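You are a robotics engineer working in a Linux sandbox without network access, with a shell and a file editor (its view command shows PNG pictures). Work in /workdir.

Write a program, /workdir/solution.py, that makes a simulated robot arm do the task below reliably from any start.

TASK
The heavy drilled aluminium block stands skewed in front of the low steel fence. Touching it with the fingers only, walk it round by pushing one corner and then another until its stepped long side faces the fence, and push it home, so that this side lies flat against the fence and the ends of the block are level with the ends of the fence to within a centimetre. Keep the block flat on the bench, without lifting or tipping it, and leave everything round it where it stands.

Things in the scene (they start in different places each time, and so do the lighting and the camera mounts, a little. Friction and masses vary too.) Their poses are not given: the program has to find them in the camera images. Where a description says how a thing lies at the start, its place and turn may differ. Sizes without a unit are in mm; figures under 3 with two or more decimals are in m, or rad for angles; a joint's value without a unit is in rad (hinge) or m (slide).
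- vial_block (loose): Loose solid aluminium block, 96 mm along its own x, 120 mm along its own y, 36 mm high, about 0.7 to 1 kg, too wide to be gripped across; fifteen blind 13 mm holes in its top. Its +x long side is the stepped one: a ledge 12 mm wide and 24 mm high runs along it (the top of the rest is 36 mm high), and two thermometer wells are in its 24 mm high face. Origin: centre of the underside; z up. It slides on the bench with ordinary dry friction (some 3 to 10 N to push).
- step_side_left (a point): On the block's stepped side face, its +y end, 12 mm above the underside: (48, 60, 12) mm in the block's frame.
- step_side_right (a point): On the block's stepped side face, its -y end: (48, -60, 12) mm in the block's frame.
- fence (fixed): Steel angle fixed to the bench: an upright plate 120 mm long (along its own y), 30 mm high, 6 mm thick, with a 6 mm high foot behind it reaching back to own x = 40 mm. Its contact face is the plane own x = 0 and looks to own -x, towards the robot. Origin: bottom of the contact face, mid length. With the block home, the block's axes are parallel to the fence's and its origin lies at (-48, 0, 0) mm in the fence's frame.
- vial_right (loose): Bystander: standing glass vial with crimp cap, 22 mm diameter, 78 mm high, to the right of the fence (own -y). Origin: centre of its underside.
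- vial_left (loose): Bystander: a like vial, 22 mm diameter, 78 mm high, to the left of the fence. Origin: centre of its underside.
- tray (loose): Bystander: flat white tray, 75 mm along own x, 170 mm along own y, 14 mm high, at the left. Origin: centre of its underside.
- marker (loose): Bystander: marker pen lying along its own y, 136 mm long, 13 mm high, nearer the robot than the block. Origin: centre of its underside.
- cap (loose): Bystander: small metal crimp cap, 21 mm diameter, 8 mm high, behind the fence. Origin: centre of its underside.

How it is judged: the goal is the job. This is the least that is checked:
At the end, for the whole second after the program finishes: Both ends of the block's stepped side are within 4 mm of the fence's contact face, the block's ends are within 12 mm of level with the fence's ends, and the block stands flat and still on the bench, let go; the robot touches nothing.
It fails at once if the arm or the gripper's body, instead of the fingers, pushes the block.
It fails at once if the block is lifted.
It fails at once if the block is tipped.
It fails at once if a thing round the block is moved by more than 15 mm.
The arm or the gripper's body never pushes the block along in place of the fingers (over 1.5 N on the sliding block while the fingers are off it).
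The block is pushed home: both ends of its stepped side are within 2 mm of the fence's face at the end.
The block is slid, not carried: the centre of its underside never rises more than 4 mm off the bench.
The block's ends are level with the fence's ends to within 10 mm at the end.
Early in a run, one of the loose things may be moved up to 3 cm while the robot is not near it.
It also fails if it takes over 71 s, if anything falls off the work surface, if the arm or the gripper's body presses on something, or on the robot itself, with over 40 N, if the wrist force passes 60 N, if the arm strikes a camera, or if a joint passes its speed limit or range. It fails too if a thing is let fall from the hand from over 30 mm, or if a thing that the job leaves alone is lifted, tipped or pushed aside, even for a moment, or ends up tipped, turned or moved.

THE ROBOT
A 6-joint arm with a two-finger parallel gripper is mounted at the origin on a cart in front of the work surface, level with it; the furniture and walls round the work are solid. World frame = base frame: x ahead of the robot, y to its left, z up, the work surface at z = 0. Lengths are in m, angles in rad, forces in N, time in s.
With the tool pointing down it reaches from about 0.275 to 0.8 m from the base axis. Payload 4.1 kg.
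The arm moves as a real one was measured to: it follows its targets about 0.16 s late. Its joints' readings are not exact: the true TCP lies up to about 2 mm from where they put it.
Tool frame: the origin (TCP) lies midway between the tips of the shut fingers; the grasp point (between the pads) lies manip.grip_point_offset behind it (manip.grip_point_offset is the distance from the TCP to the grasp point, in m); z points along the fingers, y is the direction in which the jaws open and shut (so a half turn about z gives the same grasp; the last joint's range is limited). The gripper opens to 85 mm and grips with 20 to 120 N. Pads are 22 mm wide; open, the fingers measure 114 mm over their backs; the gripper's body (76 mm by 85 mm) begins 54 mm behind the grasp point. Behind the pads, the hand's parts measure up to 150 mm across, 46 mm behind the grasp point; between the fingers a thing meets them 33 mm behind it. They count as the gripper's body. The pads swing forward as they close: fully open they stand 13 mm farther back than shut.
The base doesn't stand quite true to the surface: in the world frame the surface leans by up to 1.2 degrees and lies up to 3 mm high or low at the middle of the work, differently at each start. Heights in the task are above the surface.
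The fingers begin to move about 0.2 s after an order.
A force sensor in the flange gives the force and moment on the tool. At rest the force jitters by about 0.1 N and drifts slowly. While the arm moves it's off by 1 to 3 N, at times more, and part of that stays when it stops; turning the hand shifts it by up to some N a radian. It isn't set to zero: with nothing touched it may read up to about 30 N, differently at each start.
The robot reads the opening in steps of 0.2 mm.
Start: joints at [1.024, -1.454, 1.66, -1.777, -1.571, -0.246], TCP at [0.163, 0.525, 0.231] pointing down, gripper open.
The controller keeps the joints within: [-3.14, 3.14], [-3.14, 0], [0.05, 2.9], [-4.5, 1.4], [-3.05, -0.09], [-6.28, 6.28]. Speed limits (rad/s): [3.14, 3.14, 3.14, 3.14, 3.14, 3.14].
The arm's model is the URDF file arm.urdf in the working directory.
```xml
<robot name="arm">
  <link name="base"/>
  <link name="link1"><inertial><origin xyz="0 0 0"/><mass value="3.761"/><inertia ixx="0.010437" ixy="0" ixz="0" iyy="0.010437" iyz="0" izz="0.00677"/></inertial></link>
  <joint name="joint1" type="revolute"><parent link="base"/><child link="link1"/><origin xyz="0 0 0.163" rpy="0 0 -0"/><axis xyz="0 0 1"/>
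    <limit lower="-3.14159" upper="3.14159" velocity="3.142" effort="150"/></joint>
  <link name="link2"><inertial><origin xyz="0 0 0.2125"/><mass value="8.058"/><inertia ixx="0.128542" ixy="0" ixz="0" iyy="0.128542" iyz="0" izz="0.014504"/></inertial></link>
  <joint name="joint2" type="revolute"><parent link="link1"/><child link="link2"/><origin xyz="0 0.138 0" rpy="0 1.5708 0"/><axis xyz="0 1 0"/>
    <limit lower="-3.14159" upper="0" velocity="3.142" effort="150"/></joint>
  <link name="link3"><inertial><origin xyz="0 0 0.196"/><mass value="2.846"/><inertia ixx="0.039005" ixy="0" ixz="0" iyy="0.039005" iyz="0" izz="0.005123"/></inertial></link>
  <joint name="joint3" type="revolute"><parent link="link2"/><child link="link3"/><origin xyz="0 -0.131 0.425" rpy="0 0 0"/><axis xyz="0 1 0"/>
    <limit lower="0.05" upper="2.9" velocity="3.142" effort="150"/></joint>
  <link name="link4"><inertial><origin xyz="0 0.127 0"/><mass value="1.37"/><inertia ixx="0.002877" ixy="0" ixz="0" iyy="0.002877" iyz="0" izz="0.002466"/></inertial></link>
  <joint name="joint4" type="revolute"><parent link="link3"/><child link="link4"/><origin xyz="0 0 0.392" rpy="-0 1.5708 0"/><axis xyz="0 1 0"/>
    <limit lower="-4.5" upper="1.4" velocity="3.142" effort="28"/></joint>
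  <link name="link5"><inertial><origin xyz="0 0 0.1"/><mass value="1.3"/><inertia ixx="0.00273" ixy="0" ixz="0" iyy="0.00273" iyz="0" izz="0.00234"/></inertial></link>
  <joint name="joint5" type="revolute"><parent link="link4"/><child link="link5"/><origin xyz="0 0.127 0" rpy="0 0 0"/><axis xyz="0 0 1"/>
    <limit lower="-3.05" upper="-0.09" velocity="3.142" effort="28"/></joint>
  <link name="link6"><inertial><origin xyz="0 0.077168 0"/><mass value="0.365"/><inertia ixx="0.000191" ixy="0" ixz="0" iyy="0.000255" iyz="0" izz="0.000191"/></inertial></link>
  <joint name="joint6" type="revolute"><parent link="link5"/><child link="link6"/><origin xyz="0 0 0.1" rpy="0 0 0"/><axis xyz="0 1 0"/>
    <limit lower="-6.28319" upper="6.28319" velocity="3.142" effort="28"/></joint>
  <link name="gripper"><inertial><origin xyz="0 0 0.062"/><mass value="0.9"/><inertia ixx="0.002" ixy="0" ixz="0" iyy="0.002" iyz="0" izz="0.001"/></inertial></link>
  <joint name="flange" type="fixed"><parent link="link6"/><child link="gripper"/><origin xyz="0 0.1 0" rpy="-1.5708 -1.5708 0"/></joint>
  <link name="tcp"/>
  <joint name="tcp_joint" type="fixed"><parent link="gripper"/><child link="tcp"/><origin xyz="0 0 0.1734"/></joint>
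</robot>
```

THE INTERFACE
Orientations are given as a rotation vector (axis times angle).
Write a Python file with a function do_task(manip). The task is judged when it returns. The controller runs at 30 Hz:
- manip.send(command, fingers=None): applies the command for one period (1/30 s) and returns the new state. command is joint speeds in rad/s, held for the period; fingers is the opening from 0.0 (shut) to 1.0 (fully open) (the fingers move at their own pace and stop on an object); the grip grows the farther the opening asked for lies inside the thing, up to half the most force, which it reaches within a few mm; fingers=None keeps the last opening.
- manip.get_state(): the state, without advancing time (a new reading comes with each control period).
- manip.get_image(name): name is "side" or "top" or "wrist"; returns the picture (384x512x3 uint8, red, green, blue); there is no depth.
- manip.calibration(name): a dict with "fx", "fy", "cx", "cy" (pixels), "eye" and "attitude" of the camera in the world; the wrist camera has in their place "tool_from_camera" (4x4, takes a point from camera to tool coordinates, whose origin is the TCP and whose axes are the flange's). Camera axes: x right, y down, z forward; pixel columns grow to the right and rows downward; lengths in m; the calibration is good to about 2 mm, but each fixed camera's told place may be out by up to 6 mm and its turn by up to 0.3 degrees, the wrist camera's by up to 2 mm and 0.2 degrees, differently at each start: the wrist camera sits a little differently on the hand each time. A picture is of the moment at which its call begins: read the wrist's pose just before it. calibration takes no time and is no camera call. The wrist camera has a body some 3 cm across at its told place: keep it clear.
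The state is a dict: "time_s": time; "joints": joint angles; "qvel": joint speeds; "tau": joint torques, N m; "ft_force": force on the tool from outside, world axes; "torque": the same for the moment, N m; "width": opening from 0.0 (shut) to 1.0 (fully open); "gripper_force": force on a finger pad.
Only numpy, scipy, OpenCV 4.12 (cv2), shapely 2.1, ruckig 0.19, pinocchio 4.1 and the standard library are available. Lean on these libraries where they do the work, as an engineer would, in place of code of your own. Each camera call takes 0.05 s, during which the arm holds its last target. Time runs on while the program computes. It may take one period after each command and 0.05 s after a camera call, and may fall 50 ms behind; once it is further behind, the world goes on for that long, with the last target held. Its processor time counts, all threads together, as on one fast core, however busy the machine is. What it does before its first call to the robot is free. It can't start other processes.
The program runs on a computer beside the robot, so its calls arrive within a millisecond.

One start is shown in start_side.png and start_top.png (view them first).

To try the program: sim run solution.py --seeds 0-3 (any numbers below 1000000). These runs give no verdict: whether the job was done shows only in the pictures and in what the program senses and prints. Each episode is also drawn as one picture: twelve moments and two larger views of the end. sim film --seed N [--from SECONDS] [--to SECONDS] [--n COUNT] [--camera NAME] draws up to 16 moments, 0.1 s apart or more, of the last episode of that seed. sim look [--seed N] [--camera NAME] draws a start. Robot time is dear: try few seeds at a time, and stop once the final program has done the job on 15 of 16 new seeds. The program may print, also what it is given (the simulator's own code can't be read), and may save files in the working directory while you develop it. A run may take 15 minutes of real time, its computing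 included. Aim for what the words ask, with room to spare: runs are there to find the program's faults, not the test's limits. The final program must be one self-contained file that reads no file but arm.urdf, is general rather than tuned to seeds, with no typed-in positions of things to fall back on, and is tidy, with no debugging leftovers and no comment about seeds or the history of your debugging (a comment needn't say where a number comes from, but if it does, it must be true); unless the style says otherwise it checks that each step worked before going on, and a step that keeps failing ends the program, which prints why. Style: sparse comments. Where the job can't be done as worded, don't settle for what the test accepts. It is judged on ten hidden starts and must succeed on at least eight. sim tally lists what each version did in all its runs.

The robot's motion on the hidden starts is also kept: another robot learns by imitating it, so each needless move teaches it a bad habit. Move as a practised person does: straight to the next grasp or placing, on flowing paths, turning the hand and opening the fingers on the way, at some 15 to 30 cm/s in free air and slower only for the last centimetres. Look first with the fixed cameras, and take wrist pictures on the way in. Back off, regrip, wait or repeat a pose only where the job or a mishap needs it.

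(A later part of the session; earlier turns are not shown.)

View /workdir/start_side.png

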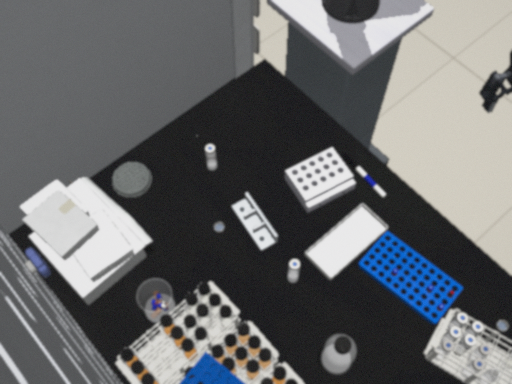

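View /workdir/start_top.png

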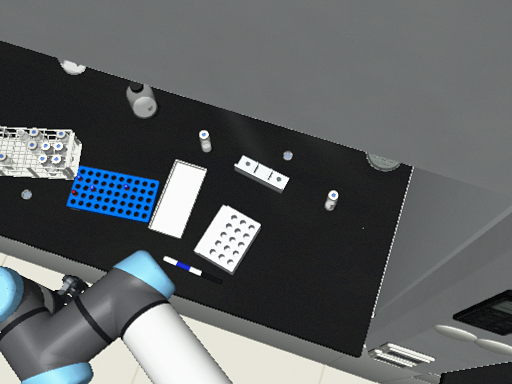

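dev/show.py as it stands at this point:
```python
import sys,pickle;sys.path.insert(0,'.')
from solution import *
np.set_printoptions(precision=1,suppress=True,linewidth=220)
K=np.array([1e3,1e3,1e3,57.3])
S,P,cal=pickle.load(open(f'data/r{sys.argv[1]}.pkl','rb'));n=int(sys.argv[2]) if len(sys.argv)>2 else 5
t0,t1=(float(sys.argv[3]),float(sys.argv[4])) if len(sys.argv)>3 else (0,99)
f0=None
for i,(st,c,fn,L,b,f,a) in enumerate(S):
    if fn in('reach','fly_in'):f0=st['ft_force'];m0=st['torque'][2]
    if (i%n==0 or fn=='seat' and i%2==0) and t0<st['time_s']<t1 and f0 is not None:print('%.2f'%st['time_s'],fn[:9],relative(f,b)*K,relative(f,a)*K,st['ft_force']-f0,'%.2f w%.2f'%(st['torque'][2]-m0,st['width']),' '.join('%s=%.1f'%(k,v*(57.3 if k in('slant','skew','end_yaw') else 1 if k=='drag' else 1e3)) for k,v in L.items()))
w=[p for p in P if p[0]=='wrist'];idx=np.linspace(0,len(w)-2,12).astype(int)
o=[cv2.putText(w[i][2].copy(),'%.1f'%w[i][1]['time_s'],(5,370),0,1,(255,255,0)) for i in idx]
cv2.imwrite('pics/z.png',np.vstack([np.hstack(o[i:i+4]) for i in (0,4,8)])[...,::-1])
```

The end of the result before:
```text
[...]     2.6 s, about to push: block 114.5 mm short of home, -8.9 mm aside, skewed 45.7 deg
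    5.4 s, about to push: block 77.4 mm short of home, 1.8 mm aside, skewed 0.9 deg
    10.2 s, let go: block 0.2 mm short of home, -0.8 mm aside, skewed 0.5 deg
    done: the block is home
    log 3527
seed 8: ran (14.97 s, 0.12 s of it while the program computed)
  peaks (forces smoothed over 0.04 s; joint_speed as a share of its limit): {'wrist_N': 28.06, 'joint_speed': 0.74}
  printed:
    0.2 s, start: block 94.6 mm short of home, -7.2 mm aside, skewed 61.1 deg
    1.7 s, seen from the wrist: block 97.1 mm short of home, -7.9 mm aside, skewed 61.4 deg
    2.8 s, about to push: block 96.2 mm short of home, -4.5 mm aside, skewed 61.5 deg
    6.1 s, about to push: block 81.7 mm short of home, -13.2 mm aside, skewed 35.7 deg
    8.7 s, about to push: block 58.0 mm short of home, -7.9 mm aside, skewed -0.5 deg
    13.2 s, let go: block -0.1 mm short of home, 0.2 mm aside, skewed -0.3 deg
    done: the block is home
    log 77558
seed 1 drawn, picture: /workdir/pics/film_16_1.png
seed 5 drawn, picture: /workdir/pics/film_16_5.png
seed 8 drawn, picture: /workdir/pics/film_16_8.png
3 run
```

```bash
cd /workdir; python3 dev/show.py 3527 5 2 12; cp pics/z.png pics/z0.png; python3 dev/show.py 77558 5 1.5 14
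```

View /workdir/pics/z0.png

View /workdir/pics/film_16_8.png

```text
2.07 reach [-162.4   -8.4    0.    45.7] [-244.8  -26.8   66.6   37.6] [0. 0. 0.] 0.00 w0.00 
2.28 reach [-162.5   -8.9   -0.4   45.7] [-244.5  -26.8   52.8   35.7] [0. 0. 0.] 0.00 w0.00 
2.45 reach [-162.5   -8.9   -0.4   45.7] [-244.4  -26.9   32.9   35.7] [0. 0. 0.] 0.00 w0.00 
2.62 push_corn [-162.5   -8.9   -0.4   45.7] [-244.2  -26.9   20.8   35.7] [-0.2  0.1 -0.8] 0.01 w0.00 slip=0.1 depth=-11.0 slant=-2.1 skew=45.7 end_yaw=13.1 entered=-11.0
2.83 push_corn [-162.5   -9.1   -0.4   46. ] [-240.   -22.7   20.6   35.7] [-0.7 -0.2 -0.5] -0.01 w0.00 slip=0.6 depth=-10.7 slant=-3.4 skew=46.0 end_yaw=9.1 entered=-6.3
3.05 push_corn [-162.4   -9.    -0.4   46. ] [-234.6  -17.4   20.6   35.8] [-1.  -0.4 -1.2] 0.02 w0.00 slip=0.5 depth=-6.3 slant=-4.3 skew=45.3 end_yaw=8.3 entered=1.2
3.27 push_corn [-160.9   -8.4   -0.    44.9] [-230.1   -6.2   20.6   32.3] [-3.2 -0.8  1.1] 0.02 w0.00 slip=0.1 depth=-1.5 slant=-7.8 skew=40.5 end_yaw=7.7 entered=8.8
3.48 push_corn [-156.    -5.9    0.2   39.5] [-223.2    7.1   20.9   24.2] [-3.2 -1.2  0.3] -0.02 w0.00 slip=-0.5 depth=-1.2 slant=-9.4 skew=33.2 end_yaw=6.5 entered=12.5
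3.70 push_corn [-150.    -2.9    0.2   31.7] [-214.3   19.1   21.    16.3] [-1.3 -0.2 -0.3] -0.05 w0.00 slip=-0.6 depth=-1.1 slant=-9.8 skew=25.3 end_yaw=5.0 entered=12.9
3.92 push_corn [-143.3   -0.8    0.3   23.9] [-203.8   29.7   21.1    8.4] [-1.3 -1.2 -1.5] -0.11 w0.00 slip=-0.5 depth=-1.1 slant=-8.7 skew=17.3 end_yaw=3.8 entered=13.1
4.13 push_corn [-136.2    0.3    0.3   16. ] [-192.5   38.7   21.2    0.6] [-2.  -0.  -1.3] -0.18 w0.00 slip=-0.5 depth=-1.1 slant=-8.7 skew=9.5 end_yaw=3.0 entered=13.0
4.35 push_corn [-129.4    0.5    0.2    8.4] [-186.1   42.7   21.2   -4. ] [-0.5 -0.3  0.6] -0.23 w0.00 slip=-0.5 depth=-1.1 slant=-8.7 skew=4.3 end_yaw=3.0 entered=8.1
4.57 back_off [-123.8   -0.     0.3    2.4] [-184.1   43.9   21.2   -5.8] [-1.1 -0.8  0.6] -0.26 w0.00 
4.73 back_off [-123.8   -0.     0.3    2.4] [-191.3   43.3   21.2   -4.8] [ 0.9 -0.4 -0.6] -0.30 w0.04 
5.00 reach [-125.4    1.8    0.     0.9] [-196.8   43.4   18.8   -6. ] [0. 0. 0.] 0.00 w0.51 
5.17 reach [-125.4    1.8    0.     0.9] [-195.6   24.    16.6   -1.7] [0. 0. 0.] 0.00 w0.65 
5.33 reach [-125.4    1.8    0.     0.9] [-194.3    3.9   13.6    1.3] [0. 0. 0.] 0.00 w0.65 
5.50 push_flat [-125.4    1.8    0.     0.9] [-192.2    1.    11.     0.5] [ 0.1 -0.5  0.1] 0.01 w0.65 left=77.4 aside=-1.8 entered=-9.9 drag=7.0
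5.72 push_flat [-126.2    2.3   -1.2    0.8] [-184.7    1.    10.4    0.2] [-0.2  0.2  0.6] 0.01 w0.65 left=78.2 aside=-2.3 entered=-2.0 drag=7.0
5.93 push_flat [-126.2    2.3   -1.2    0.8] [-176.     0.4   10.1    0.1] [-2.9 -0.3  2.2] 0.01 w0.65 left=72.3 aside=-1.9 entered=5.8 drag=7.0
6.15 push_flat [-124.4    1.8   -1.2    0.2] [-161.3   -0.     9.9    0. ] [-3.1  0.3  2.1] 0.04 w0.65 left=58.3 aside=-0.8 entered=18.1 drag=2.6
6.37 push_flat [-114.2    1.1   -1.4    0.1] [-146.3   -0.3    9.8    0. ] [-2.5  0.5  2. ] 0.02 w0.65 left=43.3 aside=-0.4 entered=22.9 drag=2.7
6.58 push_flat [-99.7   0.6  -1.4   0.1] [-131.3   -0.5    9.7    0. ] [-2.7 -0.3  2.3] 0.03 w0.65 left=28.3 aside=-0.2 entered=23.5 drag=2.7
6.80 push_flat [-84.8   0.3  -1.5   0.1] [-118.6   -0.5    9.6    0. ] [-2.9 -0.4  1.7] 0.02 w0.65 left=14.5 aside=-0.1 entered=22.3 drag=2.7
7.02 push_flat [-69.9   0.2  -1.5   0.1] [-113.3   -0.5    9.5    0. ] [-2.   0.   1.5] 0.04 w0.65 left=8.0 aside=-0.1 entered=13.9 drag=2.7
7.23 push_flat [-59.    0.1  -1.5   0. ] [-111.    -0.5    9.5    0. ] [-2.6 -0.3  1.7] 0.02 w0.65 left=5.3 aside=-0.1 entered=5.7 drag=2.6
7.45 push_flat [-54.    0.1  -1.5   0. ] [-109.7   -0.5    9.5    0. ] [-2.9 -0.4  1.8] 0.04 w0.65 left=4.0 aside=-0.1 entered=2.0 drag=2.6
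7.67 push_flat [-51.8   0.1  -1.5   0.1] [-108.6   -0.5    9.5    0. ] [-2.9  0.4  1.9] 0.03 w0.65 left=2.8 aside=-0.1 entered=1.0 drag=2.6
7.88 push_flat [-50.5   0.1  -1.5   0. ] [-107.4   -0.5    9.5    0. ] [-2.2  0.1  2. ] 0.03 w0.65 left=1.6 aside=-0.1 entered=0.9 drag=2.6
8.10 seat [-49.4   0.1  -1.5   0. ] [-106.3   -0.5    9.5   -0. ] [-12.1   0.6   9.6] -0.25 w0.65 
8.13 seat [-49.4   0.1  -1.5   0. ] [-106.3   -0.4    9.5   -0. ] [-15.2   0.2  12.1] -0.27 w0.65 
8.20 seat [-49.4   0.1  -1.5   0. ] [-106.3   -0.4    9.5   -0.1] [-19.6  -1.1  15.6] -0.28 w0.65 
8.27 seat [-49.4   0.1  -1.5   0. ] [-106.4   -0.3    9.5   -0.1] [-21.1  -2.2  16.9] -0.23 w0.65 
8.33 seat [-49.4   0.1  -1.5   0. ] [-106.5   -0.3    9.5   -0.2] [-21.1  -2.5  17.2] -0.12 w0.65 
8.40 seat [-49.4   0.1  -1.5   0. ] [-106.7   -0.3    9.5   -0.2] [-19.8  -2.8  15. ] 0.02 w0.65 
8.43 seat [-49.4   0.1  -1.5   0. ] [-106.7   -0.3    9.5   -0.2] [-19.   -2.7  14.7] 0.08 w0.65 
8.47 seat [-49.4   0.1  -1.5   0. ] [-106.8   -0.3    9.5   -0.2] [-18.5  -2.4  14.3] 0.12 w0.65 
8.53 seat [-49.4   0.1  -1.5   0. ] [-106.8   -0.4    9.5   -0.2] [-17.2  -2.3  12.8] 0.19 w0.65 
8.60 seat [-49.4   0.1  -1.5   0. ] [-106.9   -0.5    9.5   -0.1] [-15.6  -1.2  11.4] 0.20 w0.65 
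8.67 seat [-49.4   0.1  -1.5   0. ] [-107.    -0.6    9.5   -0.1] [-13.7  -0.7  10. ] 0.17 w0.65 
8.73 seat [-49.4   0.1  -1.5   0. ] [-107.    -0.7    9.5   -0.1] [-12.5   0.2   8.6] 0.10 w0.65 
8.77 seat [-49.4   0.1  -1.5   0. ] [-107.    -0.7    9.5   -0.1] [-11.6   1.    8. ] 0.05 w0.65 
8.80 seat [-49.4   0.1  -1.5   0. ] [-107.1   -0.7    9.5   -0. ] [-11.2   1.1   7.7] 0.01 w0.65 
8.93 back_off [-48.5   0.1  -1.5   0. ] [-109.7   -0.6    9.5   -0. ] [-7.3  2.1  4.3] -0.08 w0.65 
9.10 back_off [-48.5   0.1  -1.5   0. ] [-117.6   -1.2   15.5   -0. ] [-0.6 -0.2  0.1] -0.01 w0.65 
9.27 back_off [-48.5   0.1  -1.5   0. ] [-118.    -1.    39.6   -0. ] [-0.   0.1 -0.2] -0.00 w0.65 
9.43 withdraw_ [-48.5   0.1  -1.5   0. ] [-113.6   -1.    66.6   -0. ] [-1.   0.4 -0.9] 0.01 w0.65 
9.60 withdraw_ [-48.5   0.1  -1.5   0. ] [-104.5   -0.6   99.5   -0. ] [ 0.2 -1.3  0.9] 0.01 w0.65 
9.77 withdraw_ [-48.5   0.1  -1.5   0. ] [-94.6  -0.2 132.1  -0. ] [ 0.6 -1.6  0.8] 0.01 w0.65 
9.93 withdraw_ [-48.5   0.1  -1.5   0. ] [-85.8   0.1 149.1  -0. ] [-0.3  0.3  0.5] 0.01 w0.65 
10.10 withdraw_ [-48.5   0.1  -1.5   0. ] [-85.   0. 150.  -0.] [0.1 0.3 0.6] 0.00 w0.65 
1.58 fly_in [-142.6   -7.2    0.    61.1] [-220.2   94.9  145.5  -26.8] [0. 0. 0.] 0.00 w0.00 
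1.85 reach [-145.1   -7.9    0.    61.4] [-203.7   66.7  136.1  -37. ] [0. 0. 0.] 0.00 w0.00 
2.02 reach [-145.1   -7.9    0.    61.4] [-200.    61.3  111.7  -38.6] [0. 0. 0.] 0.00 w0.00 
2.18 reach [-145.1   -7.9    0.    61.4] [-200.3   61.2   78.8  -36.7] [0. 0. 0.] 0.00 w0.00 
2.40 reach [-144.2   -4.5    1.5   61.5] [-200.5   61.4   59.1  -38. ] [0. 0. 0.] 0.00 w0.00 
2.57 reach [-144.2   -4.5    1.5   61.5] [-200.3   62.5   48.   -38.1] [0. 0. 0.] 0.00 w0.00 
2.73 reach [-144.2   -4.5    1.5   61.5] [-200.2   63.3   24.9  -38.3] [0. 0. 0.] 0.00 w0.00 
2.90 push_corn [-144.2   -4.5    1.5   61.5] [-199.8   63.7   13.8  -38.4] [-1.8  0.8 -1.4] 0.01 w0.00 slip=-0.4 depth=-10.8 slant=19.9 skew=61.5 end_yaw=37.1 entered=-10.8
3.12 push_corn [-144.    -4.3    2.7   61.5] [-193.9   60.7   14.   -38.4] [-1.5  0.2  0.1] 0.00 w0.00 slip=-1.1 depth=-10.9 slant=19.5 skew=61.5 end_yaw=32.9 entered=-5.5
3.33 push_corn [-143.7   -4.5    3.    61.5] [-187.1   57.7   14.5  -38.6] [-0.8  1.1 -0.9] 0.01 w0.00 slip=-0.7 depth=-7.2 slant=20.1 skew=60.3 end_yaw=34.1 entered=1.7
3.55 push_corn [-143.8   -4.5    3.    61.5] [-175.7   61.3   14.8  -43.6] [-2.6  1.1 -1.8] 0.02 w0.00 slip=-0.2 depth=-0.0 slant=20.1 skew=55.1 end_yaw=34.1 entered=9.2
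3.77 push_corn [-140.4   -6.4    2.9   57.2] [-160.2   64.    14.9  -51.9] [-2.4  0.5 -1.1] 0.02 w-0.00 slip=-0.3 depth=0.6 slant=18.4 skew=48.4 end_yaw=35.6 entered=13.1
3.98 push_corn [-135.4   -8.2    2.9   49.5] [-146.2   64.4   15.   -59.3] [-1.2  1.9 -1.5] 0.02 w-0.00 slip=-0.3 depth=0.6 slant=15.8 skew=40.8 end_yaw=35.6 entered=13.1
4.20 push_corn [-130.6  -10.5    2.8   41.6] [-140.    63.8   14.9  -62.8] [-1.6  2.  -1.1] 0.03 w-0.00 slip=-0.2 depth=0.6 slant=15.8 skew=36.4 end_yaw=35.6 entered=7.9
4.37 back_off [-126.3  -13.6    2.8   35.8] [-139.8   66.1   14.9  -63.4] [-0.8  2.1 -1.1] 0.03 w-0.00 
4.53 back_off [-126.3  -13.6    2.8   35.8] [-145.9   70.3   20.9  -62.8] [ 0.5  2.  -0.6] 0.03 w0.00 
4.70 back_off [-126.3  -13.6    2.8   35.8] [-146.1   71.4   44.8  -63. ] [ 0.4  2.9 -1.6] 0.03 w0.00 
4.87 reach [-126.3  -13.6    2.8   35.8] [-150.9   67.8   60.2  -60.9] [0. 0. 0.] 0.00 w0.00 
5.03 reach [-126.3  -13.6    2.8   35.8] [-162.5   51.4   60.8  -49. ] [0. 0. 0.] 0.00 w0.00 
5.20 reach [-126.3  -13.6    2.8   35.8] [-173.1   34.8   60.8  -27.7] [0. 0. 0.] 0.00 w0.00 
5.37 reach [-126.3  -13.6    2.8   35.8] [-184.9   17.5   60.8   -4.8] [0. 0. 0.] 0.00 w0.00 
5.53 reach [-126.3  -13.6    2.8   35.8] [-197.2   -0.8   60.8   15.1] [0. 0. 0.] 0.00 w0.00 
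5.75 reach [-129.7  -13.2    2.7   35.7] [-208.8  -16.4   60.5   24.7] [0. 0. 0.] 0.00 w0.00 
5.92 reach [-129.7  -13.2    2.7   35.7] [-210.1  -18.9   47.1   25.7] [0. 0. 0.] 0.00 w0.00 
6.08 reach [-129.7  -13.2    2.7   35.7] [-213.3  -18.4   28.4   25.7] [0. 0. 0.] 0.00 w0.00 
6.25 push_corn [-129.7  -13.2    2.7   35.7] [-212.9  -16.4   26.    25.7] [-1.2  0.4 -0.4] -0.03 w0.00 slip=-0.5 depth=-10.7 slant=6.3 skew=35.7 end_yaw=0.0 entered=-9.9
6.47 push_corn [-130.1  -13.7    2.2   35.4] [-206.8  -12.    25.6   25.6] [-1.   0.5  0.4] -0.02 w0.00 slip=-1.2 depth=-9.6 slant=6.3 skew=35.4 end_yaw=0.0 entered=-2.1
6.68 push_corn [-129.9  -13.7    2.4   35.4] [-201.4   -5.    25.5   24.4] [-1.2  0.2 -1.2] -0.03 w0.00 slip=0.0 depth=-6.6 slant=6.4 skew=32.2 end_yaw=0.0 entered=5.5
6.90 push_corn [-129.9  -13.7    2.5   35.4] [-194.7    8.6   25.5   16.8] [-2.  -0.4 -0.7] -0.06 w0.00 slip=0.3 depth=0.5 slant=6.5 skew=25.1 end_yaw=0.0 entered=17.8
7.12 push_corn [-126.   -12.     2.6   30.1] [-186.4   21.3   25.4    8.3] [-2.1  1.3 -1.2] -0.05 w0.00 slip=-0.1 depth=0.9 slant=6.8 skew=17.8 end_yaw=0.0 entered=21.2
7.33 push_corn [-121.3   -9.4    2.7   22.4] [-176.4   32.7   25.1    0. ] [-1.4  0.3 -2.5] -0.03 w0.00 slip=0.2 depth=0.8 slant=7.1 skew=9.9 end_yaw=0.0 entered=21.4
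7.55 push_corn [-116.4   -7.3    2.7   14.5] [-168.3   40.5   24.8   -6.4] [-1.8  1.4 -0.9] -0.03 w0.00 slip=0.8 depth=0.7 slant=6.8 skew=3.5 end_yaw=0.0 entered=19.0
7.77 push_corn [-111.6   -5.8    2.6    6.7] [-164.8   43.1   24.4   -9. ] [-1.9  2.8  0. ] -0.02 w-0.00 slip=1.2 depth=0.7 slant=6.8 skew=0.5 end_yaw=0.0 entered=10.6
7.98 back_off [-106.8   -4.7    2.6   -0.2] [-167.7   43.1   24.4   -9.4] [-1.6  2.3  0.9] -0.02 w-0.00 
8.25 reach [-106.    -7.9    0.    -0.5] [-174.2   39.9   21.5   -9.1] [0. 0. 0.] 0.00 w0.39 
8.42 reach [-106.    -7.9    0.    -0.5] [-174.7   26.5   18.6   -5.1] [0. 0. 0.] 0.00 w0.65 
8.58 reach [-106.    -7.9    0.    -0.5] [-176.2    2.3   15.7   -1.7] [0. 0. 0.] 0.00 w0.65 
8.75 push_flat [-106.    -7.9    0.    -0.5] [-175.3   -7.1   13.1   -0.6] [-1.2  0.3 -0.2] -0.01 w0.65 left=58.0 aside=7.9 entered=-11.3 drag=7.0
8.97 push_flat [-106.1   -8.2   -0.1   -0.5] [-168.2   -7.2   12.9   -0.2] [-0.3 -0.6 -0. ] -0.02 w0.65 left=58.1 aside=8.2 entered=-4.9 drag=7.0
9.18 push_flat [-106.2   -8.1   -0.2   -0.5] [-160.6   -6.8   12.8   -0.1] [-1.4 -1.2 -0.3] -0.00 w0.65 left=55.6 aside=8.2 entered=2.6 drag=7.0
9.40 push_flat [-106.1   -8.1   -0.2   -0.4] [-147.6   -3.4   12.7   -0. ] [-3.1 -2.2  1.1] -0.17 w0.65 left=44.8 aside=5.1 entered=13.3 drag=7.0
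9.62 push_flat [-96.   -6.1  -0.4  -0.4] [-132.6   -0.9   12.6   -0. ] [-3.4 -2.4  1.2] -0.13 w0.65 left=29.8 aside=2.7 entered=18.1 drag=3.3
9.83 push_flat [-81.6  -3.8  -0.5  -0.3] [-119.6    0.8   12.4   -0. ] [-2.8 -1.4  0.7] -0.11 w0.65 left=15.9 aside=1.2 entered=17.7 drag=3.4
10.05 push_flat [-67.4  -2.1  -0.6  -0.3] [-113.5    1.5   12.1   -0. ] [-3.5 -1.7  0.7] -0.09 w0.65 left=8.7 aside=0.8 entered=10.7 drag=3.3
10.27 push_flat [-58.5  -1.2  -0.6  -0.2] [-110.9    1.7   11.9   -0. ] [-3.2 -1.4  1.5] -0.09 w0.65 left=5.6 aside=0.7 entered=4.9 drag=3.4
10.48 push_flat [-54.5  -0.9  -0.6  -0.2] [-109.6    1.8   11.8   -0. ] [-3.7 -2.   1.7] -0.09 w0.65 left=4.2 aside=0.7 entered=2.3 drag=3.4
10.70 push_flat [-52.7  -0.8  -0.6  -0.2] [-108.4    1.9   11.7   -0. ] [-3.7 -1.6  2.9] -0.10 w0.65 left=3.1 aside=0.6 entered=1.6 drag=3.4
10.92 push_flat [-51.4  -0.7  -0.6  -0.2] [-107.3    2.    11.6   -0. ] [-3.5 -1.9  2.8] -0.10 w0.65 left=1.9 aside=0.6 entered=1.5 drag=3.4
11.13 push_flat [-50.2  -0.6  -0.7  -0.2] [-106.1    2.1   11.6   -0. ] [-3.6 -2.   2.7] -0.10 w0.65 left=0.7 aside=0.5 entered=1.5 drag=3.4
11.32 seat [-49.3  -0.6  -0.7  -0.2] [-105.2    2.1   11.6   -0. ] [-15.2  -5.7  12.7] -0.18 w0.65 
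11.35 seat [-49.3  -0.6  -0.7  -0.2] [-105.2    2.1   11.6   -0. ] [-17.5  -6.2  14.2] -0.20 w0.65 
11.38 seat [-49.3  -0.6  -0.7  -0.2] [-105.2    2.1   11.6   -0. ] [-19.2  -7.   16.3] -0.20 w0.65 
11.45 seat [-49.3  -0.6  -0.7  -0.2] [-105.3    2.2   11.6   -0.1] [-21.9  -7.1  17.4] -0.22 w0.65 
11.52 seat [-49.3  -0.6  -0.7  -0.2] [-105.5    2.2   11.6   -0.1] [-21.9  -7.7  17.3] -0.17 w0.65 
11.58 seat [-49.3  -0.6  -0.7  -0.2] [-105.6    2.2   11.6   -0.2] [-20.7  -8.2  16.3] -0.09 w0.65 
11.65 seat [-49.3  -0.6  -0.7  -0.2] [-105.7    2.2   11.6   -0.2] [-19.5  -7.8  14.8] -0.01 w0.65 
11.68 seat [-49.3  -0.6  -0.7  -0.2] [-105.7    2.2   11.6   -0.2] [-19.1  -7.8  15. ] -0.00 w0.65 
11.72 seat [-49.3  -0.6  -0.7  -0.2] [-105.8    2.1   11.6   -0.2] [-18.7  -7.7  14.5] 0.01 w0.65 
11.78 seat [-49.3  -0.6  -0.7  -0.2] [-105.9    2.1   11.6   -0.2] [-17.2  -7.3  14. ] 0.01 w0.65 
11.85 seat [-49.3  -0.6  -0.7  -0.2] [-105.9    2.    11.6   -0.2] [-16.5  -6.4  12.8] 0.02 w0.65 
12.02 back_off [-47.9  -0.4  -0.7  -0.2] [-108.7    1.8   11.6   -0.2] [-11.1  -4.4   8.9] 0.01 w0.65 
12.18 back_off [-47.9  -0.4  -0.7  -0.2] [-116.5    2.6   17.5   -0.2] [-0.4 -0.7 -0.7] -0.00 w0.65 
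12.35 back_off [-47.9  -0.4  -0.7  -0.2] [-114.9    2.1   41.4   -0.2] [-1.   0.  -0.2] 0.00 w0.65 
12.52 withdraw_ [-47.9  -0.4  -0.7  -0.2] [-110.2    1.8   67.6   -0.2] [-1.2 -1.5 -0.4] 0.00 w0.65 
12.68 withdraw_ [-47.9  -0.4  -0.7  -0.2] [-102.2    1.2  100.6   -0.2] [-1.5 -1.  -1.8] -0.01 w0.65 
12.85 withdraw_ [-47.9  -0.4  -0.7  -0.2] [-93.5   0.5 133.1  -0.2] [-0.5 -2.  -0.3] -0.00 w0.65 
13.02 withdraw_ [-47.9  -0.4  -0.7  -0.2] [-85.6  -0.1 149.3  -0.2] [ 0.1 -2.4 -0.5] 0.00 w0.65 
13.18 withdraw_ [-47.9  -0.4  -0.7  -0.2] [-85.    0.  150.   -0.2] [-0.5 -1.1 -0.6] 0.01 w0.65
```

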